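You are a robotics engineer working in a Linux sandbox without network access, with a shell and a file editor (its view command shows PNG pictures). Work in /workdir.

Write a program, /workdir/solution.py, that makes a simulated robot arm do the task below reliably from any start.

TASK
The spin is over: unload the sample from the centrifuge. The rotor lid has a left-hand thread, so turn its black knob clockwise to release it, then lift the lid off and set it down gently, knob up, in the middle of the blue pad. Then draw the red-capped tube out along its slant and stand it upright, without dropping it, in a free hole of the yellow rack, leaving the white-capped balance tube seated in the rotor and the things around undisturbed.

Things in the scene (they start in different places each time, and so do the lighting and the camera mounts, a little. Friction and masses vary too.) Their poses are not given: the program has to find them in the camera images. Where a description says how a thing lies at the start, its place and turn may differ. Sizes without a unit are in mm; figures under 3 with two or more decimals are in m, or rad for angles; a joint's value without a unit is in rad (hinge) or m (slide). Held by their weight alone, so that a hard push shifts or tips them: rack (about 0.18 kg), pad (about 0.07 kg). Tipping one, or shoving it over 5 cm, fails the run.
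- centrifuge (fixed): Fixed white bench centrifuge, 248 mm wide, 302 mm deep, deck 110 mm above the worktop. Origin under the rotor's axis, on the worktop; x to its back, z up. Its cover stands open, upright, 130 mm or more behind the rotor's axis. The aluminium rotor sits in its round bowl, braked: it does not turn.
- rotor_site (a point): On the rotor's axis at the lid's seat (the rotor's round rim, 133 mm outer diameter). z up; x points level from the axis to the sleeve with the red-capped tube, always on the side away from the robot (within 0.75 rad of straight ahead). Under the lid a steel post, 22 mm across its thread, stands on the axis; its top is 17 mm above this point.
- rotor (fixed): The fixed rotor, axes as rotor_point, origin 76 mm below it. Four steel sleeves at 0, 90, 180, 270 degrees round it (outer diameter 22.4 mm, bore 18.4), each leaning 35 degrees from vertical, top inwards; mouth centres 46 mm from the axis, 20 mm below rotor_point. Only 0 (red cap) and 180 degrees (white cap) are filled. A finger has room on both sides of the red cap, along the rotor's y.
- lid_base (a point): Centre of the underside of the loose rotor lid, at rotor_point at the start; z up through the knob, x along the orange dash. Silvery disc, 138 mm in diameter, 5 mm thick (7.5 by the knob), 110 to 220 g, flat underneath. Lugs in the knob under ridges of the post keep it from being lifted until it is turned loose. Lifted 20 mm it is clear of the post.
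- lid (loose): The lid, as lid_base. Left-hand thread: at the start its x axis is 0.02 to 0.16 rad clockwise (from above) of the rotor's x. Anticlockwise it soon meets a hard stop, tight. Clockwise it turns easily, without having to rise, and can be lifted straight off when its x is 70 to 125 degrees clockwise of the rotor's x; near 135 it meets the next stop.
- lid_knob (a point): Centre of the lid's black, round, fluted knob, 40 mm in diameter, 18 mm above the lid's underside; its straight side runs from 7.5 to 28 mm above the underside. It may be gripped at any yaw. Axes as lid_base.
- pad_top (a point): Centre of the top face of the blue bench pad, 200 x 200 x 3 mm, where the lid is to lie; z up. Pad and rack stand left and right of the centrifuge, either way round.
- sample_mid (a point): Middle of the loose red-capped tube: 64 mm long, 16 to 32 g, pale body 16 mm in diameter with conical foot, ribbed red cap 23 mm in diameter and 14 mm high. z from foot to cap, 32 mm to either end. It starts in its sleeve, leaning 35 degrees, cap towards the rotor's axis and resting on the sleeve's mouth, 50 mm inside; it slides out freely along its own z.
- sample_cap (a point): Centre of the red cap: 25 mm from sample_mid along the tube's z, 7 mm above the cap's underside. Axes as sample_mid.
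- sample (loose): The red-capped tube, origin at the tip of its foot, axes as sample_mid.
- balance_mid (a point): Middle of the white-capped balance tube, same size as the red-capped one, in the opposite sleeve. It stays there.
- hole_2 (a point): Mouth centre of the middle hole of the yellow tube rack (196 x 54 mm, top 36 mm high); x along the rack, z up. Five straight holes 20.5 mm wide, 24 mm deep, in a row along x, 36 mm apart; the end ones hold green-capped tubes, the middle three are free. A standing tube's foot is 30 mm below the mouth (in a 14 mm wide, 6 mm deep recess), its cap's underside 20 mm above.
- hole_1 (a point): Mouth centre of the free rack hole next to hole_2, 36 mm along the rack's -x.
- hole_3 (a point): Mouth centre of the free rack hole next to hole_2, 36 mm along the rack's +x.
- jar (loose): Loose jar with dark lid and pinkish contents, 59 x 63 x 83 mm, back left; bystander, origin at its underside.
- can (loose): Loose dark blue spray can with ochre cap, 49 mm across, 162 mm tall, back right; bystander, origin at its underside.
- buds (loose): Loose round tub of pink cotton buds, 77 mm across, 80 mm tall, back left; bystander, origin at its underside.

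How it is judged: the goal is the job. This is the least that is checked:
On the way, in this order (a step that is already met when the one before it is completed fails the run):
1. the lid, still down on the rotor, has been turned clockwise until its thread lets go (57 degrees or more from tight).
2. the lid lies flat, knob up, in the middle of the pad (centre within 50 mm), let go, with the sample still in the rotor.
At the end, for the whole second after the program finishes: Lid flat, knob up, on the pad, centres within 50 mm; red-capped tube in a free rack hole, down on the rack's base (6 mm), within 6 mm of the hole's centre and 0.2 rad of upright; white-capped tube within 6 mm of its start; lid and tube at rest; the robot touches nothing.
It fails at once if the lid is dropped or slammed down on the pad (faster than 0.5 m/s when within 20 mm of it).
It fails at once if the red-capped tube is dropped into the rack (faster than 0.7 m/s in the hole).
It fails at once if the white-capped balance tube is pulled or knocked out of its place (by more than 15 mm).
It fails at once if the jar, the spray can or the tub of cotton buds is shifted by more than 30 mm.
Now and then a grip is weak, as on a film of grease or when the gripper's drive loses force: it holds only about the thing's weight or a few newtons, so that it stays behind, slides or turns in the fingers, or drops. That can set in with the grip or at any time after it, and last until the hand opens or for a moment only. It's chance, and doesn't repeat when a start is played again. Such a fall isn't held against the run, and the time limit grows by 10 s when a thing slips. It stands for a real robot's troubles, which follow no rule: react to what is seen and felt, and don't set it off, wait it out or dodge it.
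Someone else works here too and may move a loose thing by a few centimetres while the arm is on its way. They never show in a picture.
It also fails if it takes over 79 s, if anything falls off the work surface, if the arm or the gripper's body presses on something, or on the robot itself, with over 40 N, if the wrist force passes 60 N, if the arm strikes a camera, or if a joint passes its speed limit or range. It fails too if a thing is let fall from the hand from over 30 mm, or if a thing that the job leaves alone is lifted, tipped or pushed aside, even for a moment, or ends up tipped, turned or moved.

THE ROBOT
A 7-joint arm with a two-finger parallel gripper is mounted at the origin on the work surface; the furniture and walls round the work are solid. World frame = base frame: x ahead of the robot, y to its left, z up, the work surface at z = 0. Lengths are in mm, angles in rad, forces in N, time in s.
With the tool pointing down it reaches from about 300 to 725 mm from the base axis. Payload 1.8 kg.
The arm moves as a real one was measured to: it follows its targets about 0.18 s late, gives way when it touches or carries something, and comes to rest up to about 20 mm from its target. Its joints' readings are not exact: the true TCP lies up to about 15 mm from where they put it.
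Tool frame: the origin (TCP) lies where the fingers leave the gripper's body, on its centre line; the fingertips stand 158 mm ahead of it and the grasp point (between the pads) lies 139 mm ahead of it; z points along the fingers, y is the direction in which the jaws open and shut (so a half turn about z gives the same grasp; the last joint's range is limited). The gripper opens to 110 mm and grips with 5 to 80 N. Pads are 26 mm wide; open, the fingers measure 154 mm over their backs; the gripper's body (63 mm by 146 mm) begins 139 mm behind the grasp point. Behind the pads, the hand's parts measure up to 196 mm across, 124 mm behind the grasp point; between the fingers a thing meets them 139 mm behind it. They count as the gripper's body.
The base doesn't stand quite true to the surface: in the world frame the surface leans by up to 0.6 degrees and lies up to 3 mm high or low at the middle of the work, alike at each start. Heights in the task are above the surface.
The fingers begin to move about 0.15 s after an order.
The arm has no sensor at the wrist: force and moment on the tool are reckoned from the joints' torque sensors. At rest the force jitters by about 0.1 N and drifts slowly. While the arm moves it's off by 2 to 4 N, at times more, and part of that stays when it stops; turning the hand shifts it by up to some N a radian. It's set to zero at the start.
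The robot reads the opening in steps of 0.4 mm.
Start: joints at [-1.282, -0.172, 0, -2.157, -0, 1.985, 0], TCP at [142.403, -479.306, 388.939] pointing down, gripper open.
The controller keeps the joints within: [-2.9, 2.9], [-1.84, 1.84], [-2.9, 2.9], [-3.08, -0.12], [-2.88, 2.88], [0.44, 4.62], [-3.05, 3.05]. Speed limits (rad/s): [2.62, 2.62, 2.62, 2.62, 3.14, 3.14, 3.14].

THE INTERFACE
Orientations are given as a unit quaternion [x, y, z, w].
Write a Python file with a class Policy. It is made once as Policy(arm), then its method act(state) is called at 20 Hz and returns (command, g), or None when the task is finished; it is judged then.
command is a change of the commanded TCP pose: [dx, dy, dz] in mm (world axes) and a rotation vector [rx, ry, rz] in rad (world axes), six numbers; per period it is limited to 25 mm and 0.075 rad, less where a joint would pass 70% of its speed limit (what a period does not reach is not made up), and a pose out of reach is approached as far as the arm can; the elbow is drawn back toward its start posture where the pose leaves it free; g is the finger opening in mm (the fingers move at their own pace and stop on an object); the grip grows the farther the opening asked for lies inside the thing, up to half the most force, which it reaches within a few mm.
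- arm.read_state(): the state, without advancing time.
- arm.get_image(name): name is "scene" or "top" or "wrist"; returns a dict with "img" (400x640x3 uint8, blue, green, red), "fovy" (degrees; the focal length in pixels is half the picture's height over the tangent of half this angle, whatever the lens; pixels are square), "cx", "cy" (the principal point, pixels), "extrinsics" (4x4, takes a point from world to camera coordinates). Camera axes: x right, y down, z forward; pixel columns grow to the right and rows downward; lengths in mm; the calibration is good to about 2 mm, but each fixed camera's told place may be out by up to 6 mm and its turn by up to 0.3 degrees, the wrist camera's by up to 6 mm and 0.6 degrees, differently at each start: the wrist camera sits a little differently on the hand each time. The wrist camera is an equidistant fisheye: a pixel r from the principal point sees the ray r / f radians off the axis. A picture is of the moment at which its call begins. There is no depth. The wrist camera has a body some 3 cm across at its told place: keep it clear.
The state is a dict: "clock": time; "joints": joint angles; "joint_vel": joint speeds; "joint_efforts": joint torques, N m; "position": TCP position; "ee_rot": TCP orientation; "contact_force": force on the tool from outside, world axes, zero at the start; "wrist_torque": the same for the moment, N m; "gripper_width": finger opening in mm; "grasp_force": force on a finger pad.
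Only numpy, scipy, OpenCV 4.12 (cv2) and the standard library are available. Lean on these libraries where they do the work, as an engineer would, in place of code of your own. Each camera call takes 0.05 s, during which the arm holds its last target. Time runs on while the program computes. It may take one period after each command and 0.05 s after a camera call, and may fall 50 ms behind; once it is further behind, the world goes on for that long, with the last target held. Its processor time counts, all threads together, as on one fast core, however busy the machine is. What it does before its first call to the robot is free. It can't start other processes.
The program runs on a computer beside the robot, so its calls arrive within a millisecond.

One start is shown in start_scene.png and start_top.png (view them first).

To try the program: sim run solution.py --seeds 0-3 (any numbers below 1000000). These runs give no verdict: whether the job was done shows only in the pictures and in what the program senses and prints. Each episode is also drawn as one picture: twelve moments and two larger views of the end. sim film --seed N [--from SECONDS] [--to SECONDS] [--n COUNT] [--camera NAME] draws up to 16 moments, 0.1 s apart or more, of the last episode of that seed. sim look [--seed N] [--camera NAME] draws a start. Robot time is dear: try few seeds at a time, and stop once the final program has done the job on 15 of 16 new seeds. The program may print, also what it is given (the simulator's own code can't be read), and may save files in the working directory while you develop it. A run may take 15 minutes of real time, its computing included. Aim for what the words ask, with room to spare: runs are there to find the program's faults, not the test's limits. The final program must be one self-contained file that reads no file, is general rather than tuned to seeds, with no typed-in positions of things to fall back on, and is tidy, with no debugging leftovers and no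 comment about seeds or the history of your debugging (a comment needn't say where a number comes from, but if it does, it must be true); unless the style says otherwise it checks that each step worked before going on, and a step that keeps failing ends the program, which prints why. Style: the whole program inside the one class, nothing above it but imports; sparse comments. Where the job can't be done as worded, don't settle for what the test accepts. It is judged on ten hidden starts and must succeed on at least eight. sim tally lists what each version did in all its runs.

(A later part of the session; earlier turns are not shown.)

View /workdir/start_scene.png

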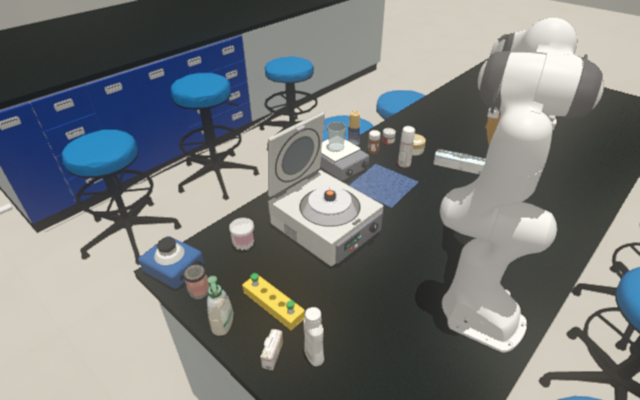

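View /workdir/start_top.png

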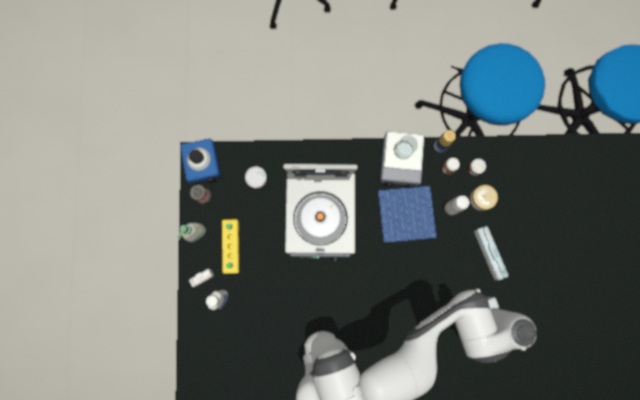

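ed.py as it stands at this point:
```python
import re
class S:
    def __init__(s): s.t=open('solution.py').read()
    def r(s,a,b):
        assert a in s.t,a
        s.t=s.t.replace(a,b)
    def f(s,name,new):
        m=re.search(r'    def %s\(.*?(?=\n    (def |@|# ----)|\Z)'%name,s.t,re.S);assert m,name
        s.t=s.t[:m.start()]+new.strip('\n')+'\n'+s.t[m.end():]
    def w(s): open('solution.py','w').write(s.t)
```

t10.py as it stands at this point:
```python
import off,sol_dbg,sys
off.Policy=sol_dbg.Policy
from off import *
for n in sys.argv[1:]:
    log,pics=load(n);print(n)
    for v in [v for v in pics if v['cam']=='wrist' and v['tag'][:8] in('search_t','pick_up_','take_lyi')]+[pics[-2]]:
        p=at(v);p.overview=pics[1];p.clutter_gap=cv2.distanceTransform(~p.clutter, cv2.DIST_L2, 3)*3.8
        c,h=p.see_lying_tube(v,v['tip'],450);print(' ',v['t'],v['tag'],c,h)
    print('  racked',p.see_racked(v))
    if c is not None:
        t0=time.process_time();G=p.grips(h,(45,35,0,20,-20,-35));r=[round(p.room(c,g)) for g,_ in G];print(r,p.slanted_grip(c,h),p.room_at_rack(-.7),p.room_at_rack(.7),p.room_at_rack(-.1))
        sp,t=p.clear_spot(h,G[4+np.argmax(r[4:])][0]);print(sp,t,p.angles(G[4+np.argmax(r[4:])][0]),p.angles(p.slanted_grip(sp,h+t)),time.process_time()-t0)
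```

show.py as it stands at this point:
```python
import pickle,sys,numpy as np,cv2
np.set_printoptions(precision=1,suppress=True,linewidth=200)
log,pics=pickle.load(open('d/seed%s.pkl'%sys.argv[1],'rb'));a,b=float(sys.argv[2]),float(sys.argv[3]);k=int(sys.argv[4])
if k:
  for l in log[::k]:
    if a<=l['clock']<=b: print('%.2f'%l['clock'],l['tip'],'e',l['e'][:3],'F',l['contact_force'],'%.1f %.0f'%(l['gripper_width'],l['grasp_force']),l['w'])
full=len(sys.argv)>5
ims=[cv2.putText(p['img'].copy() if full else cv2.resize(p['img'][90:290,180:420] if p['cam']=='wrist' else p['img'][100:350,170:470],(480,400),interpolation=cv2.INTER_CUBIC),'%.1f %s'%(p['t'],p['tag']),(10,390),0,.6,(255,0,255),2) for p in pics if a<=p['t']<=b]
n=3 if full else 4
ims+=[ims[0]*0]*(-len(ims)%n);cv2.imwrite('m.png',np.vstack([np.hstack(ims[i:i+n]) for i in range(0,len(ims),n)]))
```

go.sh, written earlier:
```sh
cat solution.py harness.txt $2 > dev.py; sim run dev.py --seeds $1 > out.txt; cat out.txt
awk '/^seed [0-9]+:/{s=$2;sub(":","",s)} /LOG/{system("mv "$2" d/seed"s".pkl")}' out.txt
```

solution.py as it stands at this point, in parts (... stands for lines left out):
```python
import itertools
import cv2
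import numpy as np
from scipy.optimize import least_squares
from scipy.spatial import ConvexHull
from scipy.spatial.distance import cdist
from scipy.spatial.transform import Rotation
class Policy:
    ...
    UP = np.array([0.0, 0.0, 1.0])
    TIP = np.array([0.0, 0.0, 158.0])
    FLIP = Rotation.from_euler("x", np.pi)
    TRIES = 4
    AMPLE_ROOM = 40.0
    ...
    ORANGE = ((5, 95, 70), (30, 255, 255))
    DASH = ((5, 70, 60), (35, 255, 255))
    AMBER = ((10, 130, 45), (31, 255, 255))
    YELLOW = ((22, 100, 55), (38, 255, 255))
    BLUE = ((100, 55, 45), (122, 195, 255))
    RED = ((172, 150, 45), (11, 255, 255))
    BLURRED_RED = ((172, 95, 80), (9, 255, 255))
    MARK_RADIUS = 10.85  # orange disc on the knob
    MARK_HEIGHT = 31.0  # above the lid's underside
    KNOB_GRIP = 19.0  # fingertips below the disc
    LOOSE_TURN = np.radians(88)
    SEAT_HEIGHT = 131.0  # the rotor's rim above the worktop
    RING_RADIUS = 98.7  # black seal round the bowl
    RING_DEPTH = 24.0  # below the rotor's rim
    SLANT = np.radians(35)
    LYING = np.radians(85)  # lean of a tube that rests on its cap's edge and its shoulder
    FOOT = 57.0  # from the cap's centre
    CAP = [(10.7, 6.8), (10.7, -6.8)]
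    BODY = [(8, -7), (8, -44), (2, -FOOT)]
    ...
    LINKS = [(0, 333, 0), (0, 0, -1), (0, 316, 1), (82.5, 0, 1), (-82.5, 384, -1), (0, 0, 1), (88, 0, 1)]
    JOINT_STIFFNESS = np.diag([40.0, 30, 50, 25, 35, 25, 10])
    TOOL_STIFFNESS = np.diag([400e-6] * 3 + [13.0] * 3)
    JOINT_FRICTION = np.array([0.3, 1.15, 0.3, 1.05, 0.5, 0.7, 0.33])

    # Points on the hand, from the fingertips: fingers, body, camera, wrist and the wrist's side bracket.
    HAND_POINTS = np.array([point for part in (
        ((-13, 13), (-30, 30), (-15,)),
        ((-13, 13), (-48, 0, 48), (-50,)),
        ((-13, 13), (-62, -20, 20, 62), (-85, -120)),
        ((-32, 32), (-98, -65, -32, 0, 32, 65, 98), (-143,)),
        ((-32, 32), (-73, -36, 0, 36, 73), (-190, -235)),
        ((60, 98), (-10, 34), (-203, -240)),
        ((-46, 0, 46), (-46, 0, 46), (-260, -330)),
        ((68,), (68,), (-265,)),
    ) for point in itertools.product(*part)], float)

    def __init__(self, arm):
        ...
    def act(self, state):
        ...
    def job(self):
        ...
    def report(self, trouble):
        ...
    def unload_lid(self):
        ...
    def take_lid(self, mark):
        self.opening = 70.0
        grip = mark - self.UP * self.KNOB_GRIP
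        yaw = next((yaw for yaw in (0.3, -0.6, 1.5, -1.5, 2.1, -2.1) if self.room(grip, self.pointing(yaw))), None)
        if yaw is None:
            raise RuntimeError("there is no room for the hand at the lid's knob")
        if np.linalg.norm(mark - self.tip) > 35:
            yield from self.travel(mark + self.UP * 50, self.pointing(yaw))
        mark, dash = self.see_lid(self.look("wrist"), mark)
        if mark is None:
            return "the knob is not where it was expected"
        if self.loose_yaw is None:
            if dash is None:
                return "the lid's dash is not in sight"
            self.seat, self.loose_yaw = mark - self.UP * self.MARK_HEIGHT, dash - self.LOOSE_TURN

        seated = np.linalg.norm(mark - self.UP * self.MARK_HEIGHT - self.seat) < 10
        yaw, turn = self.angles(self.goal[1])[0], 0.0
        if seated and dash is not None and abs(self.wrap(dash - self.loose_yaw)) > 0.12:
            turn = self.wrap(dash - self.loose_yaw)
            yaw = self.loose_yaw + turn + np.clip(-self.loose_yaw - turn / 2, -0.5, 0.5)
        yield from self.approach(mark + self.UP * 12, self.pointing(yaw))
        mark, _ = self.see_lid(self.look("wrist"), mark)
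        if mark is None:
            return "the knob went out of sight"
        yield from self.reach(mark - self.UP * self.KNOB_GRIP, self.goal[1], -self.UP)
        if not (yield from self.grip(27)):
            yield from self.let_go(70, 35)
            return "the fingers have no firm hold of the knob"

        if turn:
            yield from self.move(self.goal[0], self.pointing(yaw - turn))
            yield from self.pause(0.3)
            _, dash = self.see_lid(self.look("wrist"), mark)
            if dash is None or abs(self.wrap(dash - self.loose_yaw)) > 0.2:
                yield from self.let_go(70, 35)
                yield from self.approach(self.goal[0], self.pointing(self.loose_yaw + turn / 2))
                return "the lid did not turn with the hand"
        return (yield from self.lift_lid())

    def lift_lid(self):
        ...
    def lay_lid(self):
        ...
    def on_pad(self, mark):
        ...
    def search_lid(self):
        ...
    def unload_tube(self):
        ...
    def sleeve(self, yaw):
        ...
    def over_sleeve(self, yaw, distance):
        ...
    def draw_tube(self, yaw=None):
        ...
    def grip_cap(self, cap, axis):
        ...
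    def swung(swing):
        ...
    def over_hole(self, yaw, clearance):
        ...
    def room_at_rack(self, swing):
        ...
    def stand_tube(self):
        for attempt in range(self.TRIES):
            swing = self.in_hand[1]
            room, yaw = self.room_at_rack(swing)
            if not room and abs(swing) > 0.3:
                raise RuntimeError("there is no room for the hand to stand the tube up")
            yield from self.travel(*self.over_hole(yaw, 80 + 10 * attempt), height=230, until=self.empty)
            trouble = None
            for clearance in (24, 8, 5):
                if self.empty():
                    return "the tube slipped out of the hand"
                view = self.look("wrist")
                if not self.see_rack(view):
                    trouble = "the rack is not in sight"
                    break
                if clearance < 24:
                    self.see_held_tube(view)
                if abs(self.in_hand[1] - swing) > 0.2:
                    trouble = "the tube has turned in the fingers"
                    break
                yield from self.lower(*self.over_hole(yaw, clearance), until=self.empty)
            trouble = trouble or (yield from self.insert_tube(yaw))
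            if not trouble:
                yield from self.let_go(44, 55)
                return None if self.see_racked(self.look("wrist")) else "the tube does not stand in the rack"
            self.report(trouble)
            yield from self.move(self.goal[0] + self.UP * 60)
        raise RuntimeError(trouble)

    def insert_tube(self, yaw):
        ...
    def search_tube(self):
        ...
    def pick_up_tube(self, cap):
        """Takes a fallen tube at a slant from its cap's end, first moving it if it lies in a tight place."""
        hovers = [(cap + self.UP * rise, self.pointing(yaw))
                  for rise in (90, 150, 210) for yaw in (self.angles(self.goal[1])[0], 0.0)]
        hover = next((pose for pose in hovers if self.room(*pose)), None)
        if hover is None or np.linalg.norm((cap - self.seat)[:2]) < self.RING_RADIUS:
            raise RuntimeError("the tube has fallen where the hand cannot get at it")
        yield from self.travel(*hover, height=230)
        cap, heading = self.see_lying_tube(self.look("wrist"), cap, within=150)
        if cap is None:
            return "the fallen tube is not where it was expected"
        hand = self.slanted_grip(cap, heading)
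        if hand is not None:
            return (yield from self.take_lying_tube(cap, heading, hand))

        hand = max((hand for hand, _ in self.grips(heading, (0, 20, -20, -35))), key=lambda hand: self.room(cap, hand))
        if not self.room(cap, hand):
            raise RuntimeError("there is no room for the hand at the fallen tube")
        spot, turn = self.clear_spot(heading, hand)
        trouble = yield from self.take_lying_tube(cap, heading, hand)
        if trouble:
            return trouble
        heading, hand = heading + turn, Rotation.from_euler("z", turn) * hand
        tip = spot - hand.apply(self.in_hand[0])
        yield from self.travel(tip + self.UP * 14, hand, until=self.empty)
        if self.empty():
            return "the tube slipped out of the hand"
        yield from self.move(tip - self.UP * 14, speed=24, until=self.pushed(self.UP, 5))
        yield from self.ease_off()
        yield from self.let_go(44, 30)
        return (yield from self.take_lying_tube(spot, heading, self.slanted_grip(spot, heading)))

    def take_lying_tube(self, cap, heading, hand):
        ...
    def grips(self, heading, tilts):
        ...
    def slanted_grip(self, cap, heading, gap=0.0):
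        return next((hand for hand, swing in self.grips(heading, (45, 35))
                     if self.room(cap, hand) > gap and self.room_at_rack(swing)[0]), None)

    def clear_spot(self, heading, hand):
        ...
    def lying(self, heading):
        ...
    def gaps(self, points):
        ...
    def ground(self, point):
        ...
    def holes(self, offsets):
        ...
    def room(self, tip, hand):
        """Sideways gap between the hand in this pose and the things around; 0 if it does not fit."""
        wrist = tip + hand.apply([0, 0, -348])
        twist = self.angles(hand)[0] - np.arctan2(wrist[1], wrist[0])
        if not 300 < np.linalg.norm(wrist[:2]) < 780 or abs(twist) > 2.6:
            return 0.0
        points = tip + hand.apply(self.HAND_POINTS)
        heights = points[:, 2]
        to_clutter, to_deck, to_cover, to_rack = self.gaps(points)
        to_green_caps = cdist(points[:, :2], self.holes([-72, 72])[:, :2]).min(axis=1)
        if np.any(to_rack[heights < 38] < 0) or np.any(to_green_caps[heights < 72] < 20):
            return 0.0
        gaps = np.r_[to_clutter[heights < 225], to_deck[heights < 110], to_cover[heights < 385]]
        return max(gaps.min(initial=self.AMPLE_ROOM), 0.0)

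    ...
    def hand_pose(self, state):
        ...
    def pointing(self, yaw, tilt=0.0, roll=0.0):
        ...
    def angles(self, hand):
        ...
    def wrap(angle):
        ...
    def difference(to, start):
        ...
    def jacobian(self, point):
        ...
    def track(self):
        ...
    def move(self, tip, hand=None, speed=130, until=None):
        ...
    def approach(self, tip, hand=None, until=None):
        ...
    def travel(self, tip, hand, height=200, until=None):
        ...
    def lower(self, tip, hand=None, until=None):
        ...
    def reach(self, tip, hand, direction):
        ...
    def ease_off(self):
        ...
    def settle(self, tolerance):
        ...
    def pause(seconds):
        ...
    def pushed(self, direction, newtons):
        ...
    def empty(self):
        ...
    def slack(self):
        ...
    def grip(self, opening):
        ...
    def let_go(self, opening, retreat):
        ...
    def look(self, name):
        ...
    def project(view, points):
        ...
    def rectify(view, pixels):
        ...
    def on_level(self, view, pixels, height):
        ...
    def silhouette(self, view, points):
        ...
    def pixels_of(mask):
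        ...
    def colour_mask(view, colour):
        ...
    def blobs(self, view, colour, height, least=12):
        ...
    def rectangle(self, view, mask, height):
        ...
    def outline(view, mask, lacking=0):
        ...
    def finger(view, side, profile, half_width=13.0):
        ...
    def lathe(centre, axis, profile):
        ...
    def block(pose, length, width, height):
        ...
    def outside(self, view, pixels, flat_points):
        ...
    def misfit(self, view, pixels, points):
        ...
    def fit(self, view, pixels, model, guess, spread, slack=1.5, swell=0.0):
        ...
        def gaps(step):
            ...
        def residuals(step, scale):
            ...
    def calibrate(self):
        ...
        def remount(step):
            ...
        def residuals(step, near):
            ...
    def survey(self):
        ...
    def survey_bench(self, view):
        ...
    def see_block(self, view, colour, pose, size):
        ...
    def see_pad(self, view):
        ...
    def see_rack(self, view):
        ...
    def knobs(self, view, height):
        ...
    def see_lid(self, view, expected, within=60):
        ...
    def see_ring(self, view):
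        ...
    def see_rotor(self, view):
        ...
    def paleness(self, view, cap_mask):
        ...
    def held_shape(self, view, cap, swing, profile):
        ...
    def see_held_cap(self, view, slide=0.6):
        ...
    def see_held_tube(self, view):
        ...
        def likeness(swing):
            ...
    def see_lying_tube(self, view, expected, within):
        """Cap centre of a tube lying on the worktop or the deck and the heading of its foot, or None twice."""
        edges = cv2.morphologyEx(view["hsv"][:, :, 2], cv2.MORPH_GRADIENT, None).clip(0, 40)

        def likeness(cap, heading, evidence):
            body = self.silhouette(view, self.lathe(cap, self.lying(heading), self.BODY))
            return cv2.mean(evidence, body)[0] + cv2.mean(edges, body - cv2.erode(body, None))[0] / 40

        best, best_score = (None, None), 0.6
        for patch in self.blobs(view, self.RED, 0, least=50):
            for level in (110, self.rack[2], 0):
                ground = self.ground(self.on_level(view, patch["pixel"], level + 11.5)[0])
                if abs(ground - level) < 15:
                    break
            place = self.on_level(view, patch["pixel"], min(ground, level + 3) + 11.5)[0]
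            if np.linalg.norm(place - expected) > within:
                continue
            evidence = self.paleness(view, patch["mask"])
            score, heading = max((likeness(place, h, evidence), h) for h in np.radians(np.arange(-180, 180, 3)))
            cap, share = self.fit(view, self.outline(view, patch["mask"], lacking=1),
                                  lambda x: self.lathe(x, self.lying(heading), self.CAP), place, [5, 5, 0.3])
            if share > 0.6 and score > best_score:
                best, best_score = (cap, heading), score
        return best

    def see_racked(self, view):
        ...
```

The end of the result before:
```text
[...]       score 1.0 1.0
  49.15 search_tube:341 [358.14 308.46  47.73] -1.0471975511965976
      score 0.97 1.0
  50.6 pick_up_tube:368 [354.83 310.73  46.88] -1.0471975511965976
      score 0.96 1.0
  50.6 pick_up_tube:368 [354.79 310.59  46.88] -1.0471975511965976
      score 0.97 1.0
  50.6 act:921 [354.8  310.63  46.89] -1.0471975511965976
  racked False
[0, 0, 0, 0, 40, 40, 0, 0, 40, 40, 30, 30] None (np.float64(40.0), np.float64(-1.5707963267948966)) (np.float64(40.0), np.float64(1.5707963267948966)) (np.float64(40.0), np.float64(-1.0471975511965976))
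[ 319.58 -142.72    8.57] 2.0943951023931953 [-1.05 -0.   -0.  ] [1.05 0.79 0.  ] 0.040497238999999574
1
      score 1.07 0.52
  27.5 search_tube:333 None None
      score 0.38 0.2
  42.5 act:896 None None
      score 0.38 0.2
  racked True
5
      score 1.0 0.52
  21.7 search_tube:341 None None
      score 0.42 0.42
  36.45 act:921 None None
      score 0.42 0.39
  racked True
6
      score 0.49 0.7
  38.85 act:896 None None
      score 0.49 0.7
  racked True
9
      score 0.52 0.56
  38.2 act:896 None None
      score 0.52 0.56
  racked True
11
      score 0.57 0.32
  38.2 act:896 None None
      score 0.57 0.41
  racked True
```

```bash
cd /workdir; python3 - <<'E'
from ed import *
s=S()
s.r("        ((-32, 32), (-98, -65, -32, 0, 32, 65, 98), (-143,)),\n        ((-32, 32), (-73, -36, 0, 36, 73), (-190, -235)),","        ((-32, 32), (-80, -40, 0, 40, 80), (-143, -190, -235)),")
s.r("the things around; 0 if it does not fit.","the things around, less one per point in the way.")
s.r("""abs(twist) > 2.6:
            return 0.0""","""abs(twist) > 2.6:
            return -np.inf""")
s.r("""< 20):
            return 0.0""","""< 20):
            return -np.inf""")
s.r("return max(gaps.min(initial=self.AMPLE_ROOM), 0.0)","return gaps.min(initial=self.AMPLE_ROOM) - np.count_nonzero(gaps <= 0)")
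s.r("""        yaw = next((yaw for yaw in (0.3, -0.6, 1.5, -1.5, 2.1, -2.1) if self.room(grip, self.pointing(yaw))), None)
        if yaw is None:
""","""        yaw = max((0.3, -0.6, 1.5, -1.5, 2.1, -2.1), key=lambda yaw: min(self.room(grip, self.pointing(yaw)), 5))
        if self.room(grip, self.pointing(yaw)) <= 0 and np.linalg.norm((mark - self.seat)[:2]) > 10:
""")
s.r("if not room and","if room <= 0 and")
s.r("if self.room(*pose))","if self.room(*pose) > 0)")
s.r("if not self.room(cap, hand):","if self.room(cap, hand) <= 0:")
s.r("self.room_at_rack(swing)[0])","self.room_at_rack(swing)[0] > 0)")
s.r("""            body = self.silhouette(view, self.lathe(cap, self.lying(heading), self.BODY))
            return cv2.mean(evidence, body)[0] + cv2.mean(edges, body - cv2.erode(body, None))[0] / 40
""","""            body, far_half = (self.silhouette(view, self.lathe(cap, self.lying(heading), profile))
                              for profile in (self.BODY, [(8, -30)] + self.BODY[1:]))
            return cv2.mean(evidence, far_half)[0] + cv2.mean(edges, body - cv2.erode(body, None))[0] / 40
""")
s.r("(None, None), 0.6","(None, None), 0.7")
s.r("""        hovers = [(cap + self.UP * rise, self.pointing(yaw))
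                  for rise in (90, 150, 210) for yaw in (self.angles(self.goal[1])[0], 0.0)]
""","""        hands = [self.pointing(yaw) for yaw in (self.angles(self.goal[1])[0], 0.0)]
        hovers = [(cap - hand.apply([30, 0, rise]), hand) for rise in (90, 150, 210) for hand in hands]
""")
open('sol_dbg.py','w').write(s.t.replace("            if share > 0.6 and score","            print('      score',round(score,2),round(share,2))\n            if share > 0.6 and score"))
s.w()
E
python3 t10.py 3 4 7 1 5 6 9 11 | grep -B3 -A2 racked
sed -i "s/PLAN=.*/PLAN={'98641':[('mid',0)],'75163':[('rack',0)],'73995':[('mid',0)],'23467':[('deck',0)]}/" inj.txt; sh go.sh 3,5,7,8 inj.txt
```

```text
      score 0.92 0.24
      score 1.02 1.0
  40.3583 act:921 [ 510.64 -344.55    7.7 ] 2.199114857512855
  racked False
seed 3: ran (35.38 s, 0.12 s of it while the program computed)
  peaks (forces smoothed over 0.04 s; joint_speed as a share of its limit): {'wrist_N': 3.84, 'joint_speed': 0.67}; upsets: ['pad was moved 25 mm at 10.7 s']
  printed:
    INJECT mid 29.65
    30.4 s: the tube slipped out of the hand.
    Stopped: there is no room for the hand at the fallen tube.
    LOG d/r_98641.pkl seat [446.5  61.  132.7] pad [439.4 377.7   3.9   0.1] rack [ 511.5 -408.1   31.7    3.1] mount [ 0.7 -2.   3.5]
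seed 5: ran (70.79 s, 0.34 s of it while the program computed)
  peaks (forces smoothed over 0.04 s; joint_speed as a share of its limit): {'wrist_N': 9.48, 'joint_speed': 0.67}
  printed:
    INJECT mid 29.5
    30.2 s: the tube slipped out of the hand.
    66.2 s: the tube does not stand in the rack.
    LOG d/r_73995.pkl seat [516.6 -17.1 131.3] pad [465.9 285.6   0.8   1.6] rack [ 457.5 -357.2   31.8    3.1] mount [-0.3  2.7  0.1]
seed 7: ran (40.66 s, 0.06 s of it while the program computed)
  peaks (forces smoothed over 0.04 s; joint_speed as a share of its limit): {'wrist_N': 7.81, 'joint_speed': 0.62}
  printed:
    INJECT deck 37.4
    LOG d/r_23467.pkl seat [487.2  63.1 133. ] pad [ 531.  -356.    -0.     0.1] rack [363.8 298.   31.6   3. ] mount [ 3.  -2.2  2.1]
seed 8: ran (34.25 s, 0.05 s of it while the program computed)
  peaks (forces smoothed over 0.04 s; joint_speed as a share of its limit): {'wrist_N': 7.86, 'joint_speed': 0.62}; upsets: ['pad was moved 16 mm at 12.5 s']
  printed:
    INJECT rack 31.45
    32.1 s: the tube slipped out of the hand.
    LOG d/r_75163.pkl seat [549.6  11.1 132.6] pad [ 388.4 -291.5   -2.5    3.1] rack [536.6 335.5  36.1   3.1] mount [ 3.8 -3.8  2.1]
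seed 3 drawn, picture: /workdir/pics/film_29_3.png
seed 5 drawn, picture: /workdir/pics/film_29_5.png
seed 7 drawn, picture: /workdir/pics/film_29_7.png
seed 8 drawn, picture: /workdir/pics/film_29_8.png
4 run
Traceback (most recent call last):
  File "/workdir/t10.py", line 11, in <module>
    t0=time.process_time();G=p.grips(h,(45,35,0,20,-20,-35));r=[round(p.room(c,g)) for g,_ in G];print(r,p.slanted_grip(c,h),p.room_at_rack(-.7),p.room_at_rack(.7),p.room_at_rack(-.1))
                                                                ~~~~~^^^^^^^^^^^^^
OverflowError: cannot convert float infinity to integer
```

```bash
cd /workdir; sed -i 's/round(p.room(c,g))/float(np.round(p.room(c,g)))/' t10.py; python3 t10.py 3 5 7 8 1 6 9 11; python3 show.py 3 33 40 0 f; cp m.png w.png; python3 show.py 5 33 72 12 f
```

View /workdir/m.png

View /workdir/w.png

```text
3
      score 1.42 1.0
      score 1.0 0.5
  30.95 search_tube:343 [ 464.21 -468.6    11.47] -1.5184364492350666
      score 1.42 1.0
      score 1.04 0.62
  31.8 search_tube:343 [ 463.38 -469.92    8.09] -1.5184364492350666
      score 1.37 1.0
      score 1.22 0.5
  33.925 pick_up_tube:369 [ 461.77 -468.92    7.2 ] -1.5184364492350666
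      score 1.36 1.0
      score 1.21 0.49
  33.925 act:972 [ 461.76 -469.      7.2 ] -1.5184364492350666
  racked False
[-inf, -inf, -inf, -inf, -15.0, -13.0, -7.0, -7.0, -21.0, -21.0, -inf, -inf] None (np.float64(34.84904098510742), np.float64(2.0943951023931953)) (np.float64(34.84904098510742), np.float64(-1.0471975511965976)) (np.float64(-2.0), np.float64(1.5707963267948966))
[ 415.16 -260.28    7.  ] 0.0 [-1.52  0.35  0.  ] [-1.52  0.79 -0.  ] 0.015045202000000035
5
      score 1.3 0.18
      score 1.42 1.0
  30.8 search_tube:343 [ 510.34 -286.76   11.31] 2.0943951023931953
      score 1.14 0.46
      score 1.3 1.0
  31.7 search_tube:343 [ 513.76 -284.03    7.23] 1.9373154697137058
      score 1.29 1.0
  34.45 pick_up_tube:369 [ 516.63 -279.38    7.52] 2.1467549799530254
      score 1.45 0.68
  40.65 take_lying_tube:396 [ 519.05 -275.59    7.55] 2.1467549799530254
      score 1.32 1.0
  52.75 take_lying_tube:396 [ 349.23 -227.97    7.64] 1.6231562043547265
      score 0.72 0.93
  66.8833 search_tube:343 [ 454.79 -369.88   45.99] 1.3089969389957472
      score 0.41 0.69
  69.2917 search_tube:343 None None
      score 0.39 0.71
  69.2917 act:972 None None
      score 0.39 0.73
  racked True
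7
      score 0.51 0.37
  39.15 act:972 None None
      score 0.51 0.39
  racked True
8
      score 0.35 0.77
  32.75 search_tube:343 None None
      score 0.33 0.75
  32.75 act:972 None None
      score 0.33 0.75
  racked True
1
      score 1.14 0.52
  27.5 search_tube:333 None None
      score 0.47 0.2
  42.5 act:896 None None
      score 0.47 0.2
  racked True
6
      score 0.66 0.7
  38.85 act:896 None None
      score 0.66 0.7
  racked True
9
      score 0.59 0.56
  38.2 act:896 None None
      score 0.6 0.56
  racked True
11
      score 0.72 0.42
  38.2 act:896 None None
      score 0.72 0.41
  racked True
33.35 [ 514.  -252.7  227. ] e [-0.7 -1.4  0.3] F [ 3.  -0.2 -0. ] 43.8 0 pick_up_tube:368/travel:558/approach:541/move:533
33.95 [ 513.  -253.3  126.3] e [ 0.3 -0.8 -3.9] F [2.5 0.5 0.6] 43.8 0 pick_up_tube:368/travel:558/approach:541/move:533
34.60 [ 513.6 -253.7   98.2] e [-0.3 -0.4 -0.7] F [ 2.4 -0.8  0.2] 43.8 0 pick_up_tube:380/take_lying_tube:394/move:533
35.20 [ 513.4 -255.1   97.2] e [0.  0.7 0.3] F [ 1.7 -0.7 -0.8] 43.8 0 pick_up_tube:380/take_lying_tube:394/move:533
35.80 [ 513.4 -256.4   97.5] e [0.2 0.2 0. ] F [-0.1 -0.7 -0.1] 43.8 0 pick_up_tube:380/take_lying_tube:394/move:533
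36.40 [ 514.  -258.4   97.9] e [ 0.1 -1.6 -0.4] F [-1.2 -2.8  0.7] 43.8 0 pick_up_tube:380/take_lying_tube:394/move:533
37.00 [ 516.2 -263.3   97. ] e [-1.4 -2.1  0.5] F [-0.2 -4.2 -0.7] 43.8 0 pick_up_tube:380/take_lying_tube:394/move:533
37.60 [ 519.  -268.9   95.6] e [-3.4 -2.   1.9] F [ 1.6 -5.1  0.6] 43.8 0 pick_up_tube:380/take_lying_tube:394/move:533
38.20 [ 520.2 -271.5   95.5] e [-4.  -4.1  2. ] F [ 0.4 -5.   1.7] 43.8 0 pick_up_tube:380/take_lying_tube:394/move:533
38.80 [ 516.7 -275.2   96.1] e [-0.2 -3.2  1.4] F [ 2.3 -5.   0.1] 43.8 0 pick_up_tube:380/take_lying_tube:394/move:533
39.40 [ 515.1 -277.8   96.9] e [ 1.5 -1.5  0.6] F [ 1.8 -4.4  1.6] 43.8 0 pick_up_tube:380/take_lying_tube:394/move:533
40.00 [ 514.2 -279.7   76.1] e [ 2.5  0.3 -4.9] F [ 2.1 -5.1  1.7] 43.8 0 pick_up_tube:380/take_lying_tube:395/approach:541/move:533
40.60 [ 516.2 -277.6   37.1] e [ 0.4 -1.8  0.4] F [ 3.4 -4.9  1.4] 43.8 0 pick_up_tube:380/take_lying_tube:395/approach:542/settle:583
41.25 [ 519.8 -275.9   35.5] e [-0.  -0.8  0.1] F [ 3.9 -3.7  1.9] 43.8 0 pick_up_tube:380/take_lying_tube:399/reach:571/move:533
41.85 [ 519.1 -276.8    5.4] e [0.7 0.1 0.3] F [ 2.1 -4.7  1.2] 43.8 0 pick_up_tube:380/take_lying_tube:399/reach:571/move:533
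42.45 [ 519.9 -276.7    3.9] e [-0.1  0.  -0.1] F [ 1.5 -5.2  0.5] 21.9 0 pick_up_tube:380/take_lying_tube:400/grip_cap:271/grip:603/pause:588
43.10 [ 520.3 -277.     5. ] e [-0.5  0.2 -0.1] F [ 0.8 -5.2 -0.8] 17.4 40 pick_up_tube:380/take_lying_tube:403/move:533
43.70 [ 523.3 -278.8   72.3] e [-3.5  2.1  0.3] F [ 2.1 -5.8  1.3] 17.4 40 pick_up_tube:385/travel:556/move:533
44.30 [ 522.5 -279.   118.5] e [-2.7  2.2  7.7] F [ 2.7 -6.   0.9] 17.4 40 pick_up_tube:385/travel:556/move:533
44.90 [ 521.  -277.2  200.6] e [-1.2  0.5 -0.6] F [ 2.8 -5.7 -0.2] 17.4 40 pick_up_tube:385/travel:556/move:533
45.50 [ 467.  -256.5  197.9] e [-10.9  -0.2   2.1] F [ 4.  -5.4  0.3] 17.4 40 pick_up_tube:385/travel:556/move:533
46.10 [ 360.7 -224.4  202.4] e [-4.  -0.9 -2.4] F [ 0.4 -4.3  0.3] 17.4 40 pick_up_tube:385/travel:558/approach:541/move:533
46.70 [ 355.7 -224.   167.3] e [ 0.3 -1.  -2.3] F [ 1.5 -5.3  1.2] 17.4 40 pick_up_tube:385/travel:558/approach:541/move:533
47.30 [ 350.9 -222.9   42.5] e [ 5.  -2.1 -5.5] F [ 2.  -3.5  0.9] 17.4 40 pick_up_tube:385/travel:558/approach:541/move:533
47.90 [ 354.5 -223.3   17.7] e [ 1.5 -1.8  0.5] F [ 1.9 -3.3  1.1] 17.4 40 pick_up_tube:385/travel:558/approach:542/settle:583
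48.50 [ 355.7 -224.8   14. ] e [ 0.2 -0.2 -0.1] F [ 1.6 -6.   1.8] 17.4 40 pick_up_tube:388/move:533
49.10 [ 358.9 -227.9    2. ] e [-2.9  2.8 -6. ] F [ 0.  -6.9  2.7] 17.4 40 pick_up_tube:389/ease_off:576/move:533
49.70 [ 356.5 -225.     1. ] e [-0.6 -0.1  1. ] F [-0.9 -5.5  2.7] 43.8 1 pick_up_tube:390/let_go:610/move:533
50.30 [ 357.6 -214.9   25.7] e [-1.7  0.2  3.3] F [ 1.3 -5.7  1.3] 43.8 0 pick_up_tube:390/let_go:611/pause:588
50.90 [ 354.  -213.    28.8] e [ 2.  -2.   0.4] F [ 1.3 -3.5 -0.9] 43.8 0 pick_up_tube:391/take_lying_tube:394/move:533
51.50 [ 346.4 -213.8   41.9] e [  9.5  -6.3 -12.7] F [ 3.1 -9.4 -1.3] 43.8 0 pick_up_tube:391/take_lying_tube:394/move:533
52.10 [ 351.3 -224.5   25.1] e [4.6 1.4 4.2] F [  1.1 -11.4  -4.4] 43.8 0 pick_up_tube:391/take_lying_tube:395/approach:541/move:533
52.70 [ 356.6 -223.2   39.3] e [-0.7  0.1 -1.5] F [  1.5 -10.8  -4.3] 43.8 0 pick_up_tube:391/take_lying_tube:395/approach:542/settle:583
53.35 [ 348.7 -226.5   38.8] e [ 0.4  1.3 -1.4] F [  2.9 -10.6  -2.9] 43.8 0 pick_up_tube:391/take_lying_tube:399/reach:571/move:533
53.95 [ 348.5 -224.1   10.5] e [ 0.6 -1.1 -1.8] F [  1.3 -10.8  -2.5] 43.8 0 pick_up_tube:391/take_lying_tube:399/reach:571/move:533
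54.55 [ 347.4 -226.5    4.6] e [1.7 1.4 0.2] F [ 1.  -9.6 -2.2] 43.8 0 pick_up_tube:391/take_lying_tube:400/grip_cap:271/grip:603/pause:588
55.20 [ 348.5 -225.     4.9] e [ 0.6 -0.1 -0.1] F [  2.2 -10.1  -3.8] 16.6 40 pick_up_tube:391/take_lying_tube:403/move:533
55.80 [ 350.5 -228.3   61.7] e [-1.4  3.2  5.9] F [  2.  -11.4  -4.2] 16.6 40 pick_up_tube:391/take_lying_tube:403/move:533
56.40 [ 350.2 -226.   102.4] e [-1.1  0.9  5. ] F [ 3.1 -9.9 -4.5] 16.6 40 stand_tube:303/travel:556/move:533
57.00 [ 348.  -227.8  222.5] e [1.  2.6 1.9] F [ 3.  -9.2 -3.4] 16.6 40 stand_tube:303/travel:556/move:533
57.60 [ 355.2 -232.4  228.6] e [-1.8  1.9  1.4] F [ 2.3 -8.1 -4.1] 16.6 40 stand_tube:303/travel:556/move:533
58.20 [ 403.3 -286.1  230. ] e [-5.3  1.5 -0. ] F [ 2.3 -7.7 -0.6] 16.6 40 stand_tube:303/travel:556/move:533
58.80 [ 445.6 -339.5  228.4] e [ 2.8 -6.5  1.6] F [ 1.8 -2.1  0.8] 16.6 40 stand_tube:303/travel:556/move:533
59.40 [ 457.6 -355.   227.4] e [-0.7 -1.4  1.6] F [ 1.7 -2.5  0.9] 16.6 40 stand_tube:303/travel:558/approach:541/move:533
60.00 [ 455.9 -356.1  166.2] e [ 1.1 -0.2  0.7] F [ 2.7 -0.8  0.4] 16.6 40 stand_tube:303/travel:558/approach:542/settle:579/pause:588
60.65 [ 457.  -357.6  162.2] e [ 0.4  1.5 -0. ] F [ 0.3 -2.7  0.1] 16.6 40 stand_tube:317/lower:564/approach:541/move:533
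61.25 [ 461.6 -352.2  109.2] e [ 1.  -0.3  3.3] F [ 1.5 -2.6  2.2] 16.6 40 stand_tube:317/lower:564/approach:542/settle:579/pause:588
61.90 [ 462.7 -351.9  104.1] e [-0.   2.3 -2.9] F [ 1.8 -2.9  1.4] 16.6 40 stand_tube:317/lower:564/approach:542/settle:579/pause:588
62.55 [ 462.3 -348.6   94.4] e [ 0.3  0.4 -0.5] F [ 0.6 -2.8  2.3] 16.6 40 stand_tube:317/lower:564/approach:542/settle:579/pause:588
63.15 [ 463.  -347.8   92.8] e [-0.3 -0.3  0. ] F [ 1.7 -3.8  1. ] 16.6 40 stand_tube:318/insert_tube:328/move:533
63.75 [ 461.4 -349.5   77.4] e [ 1.3  1.4 -0.6] F [ 0.8 -3.7  0.1] 16.6 40 stand_tube:318/insert_tube:328/move:533
64.35 [ 463.6 -351.1   60.1] e [-1.  3. -8.] F [-1.1 -1.2  7.8] 16.6 40 stand_tube:318/insert_tube:329/ease_off:576/move:533
64.95 [ 462.3 -348.1   60.8] e [ 0.3  0.  -0.1] F [ 2.6 -1.7  2.8] 41.6 0 stand_tube:320/let_go:608/pause:588
65.55 [ 465.1 -339.5   64.6] e [-2.6 -1.5  4.9] F [ 1.7 -2.9 -0.2] 43.8 0 stand_tube:320/let_go:610/move:533
66.15 [ 464.4 -313.5  103.2] e [-2.1 -0.4 -0.5] F [ 1.1 -2.7  2.6] 43.8 0 search_tube:337/pause:588
66.88 [ 461.3 -313.8  101.7] e [ 0.9 -0.1  1. ] F [ 2.1 -1.5 -1.1] 43.8 0 search_tube:341/move:533
67.59 [ 463.  -313.9  138.5] e [-1.1  0.   6.6] F [ 3.1 -3.   0.4] 43.8 0 search_tube:341/move:533
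68.19 [ 461.2 -314.4  231.2] e [ 0.   0.5 -1.3] F [ 2.2 -2.9  0.2] 43.8 0 search_tube:342/approach:541/move:533
68.79 [ 451.3 -310.6  233.4] e [ 9.9 -3.3 -3.4] F [ 0.7 -5.9  1.5] 43.8 0 search_tube:342/approach:541/move:533
```

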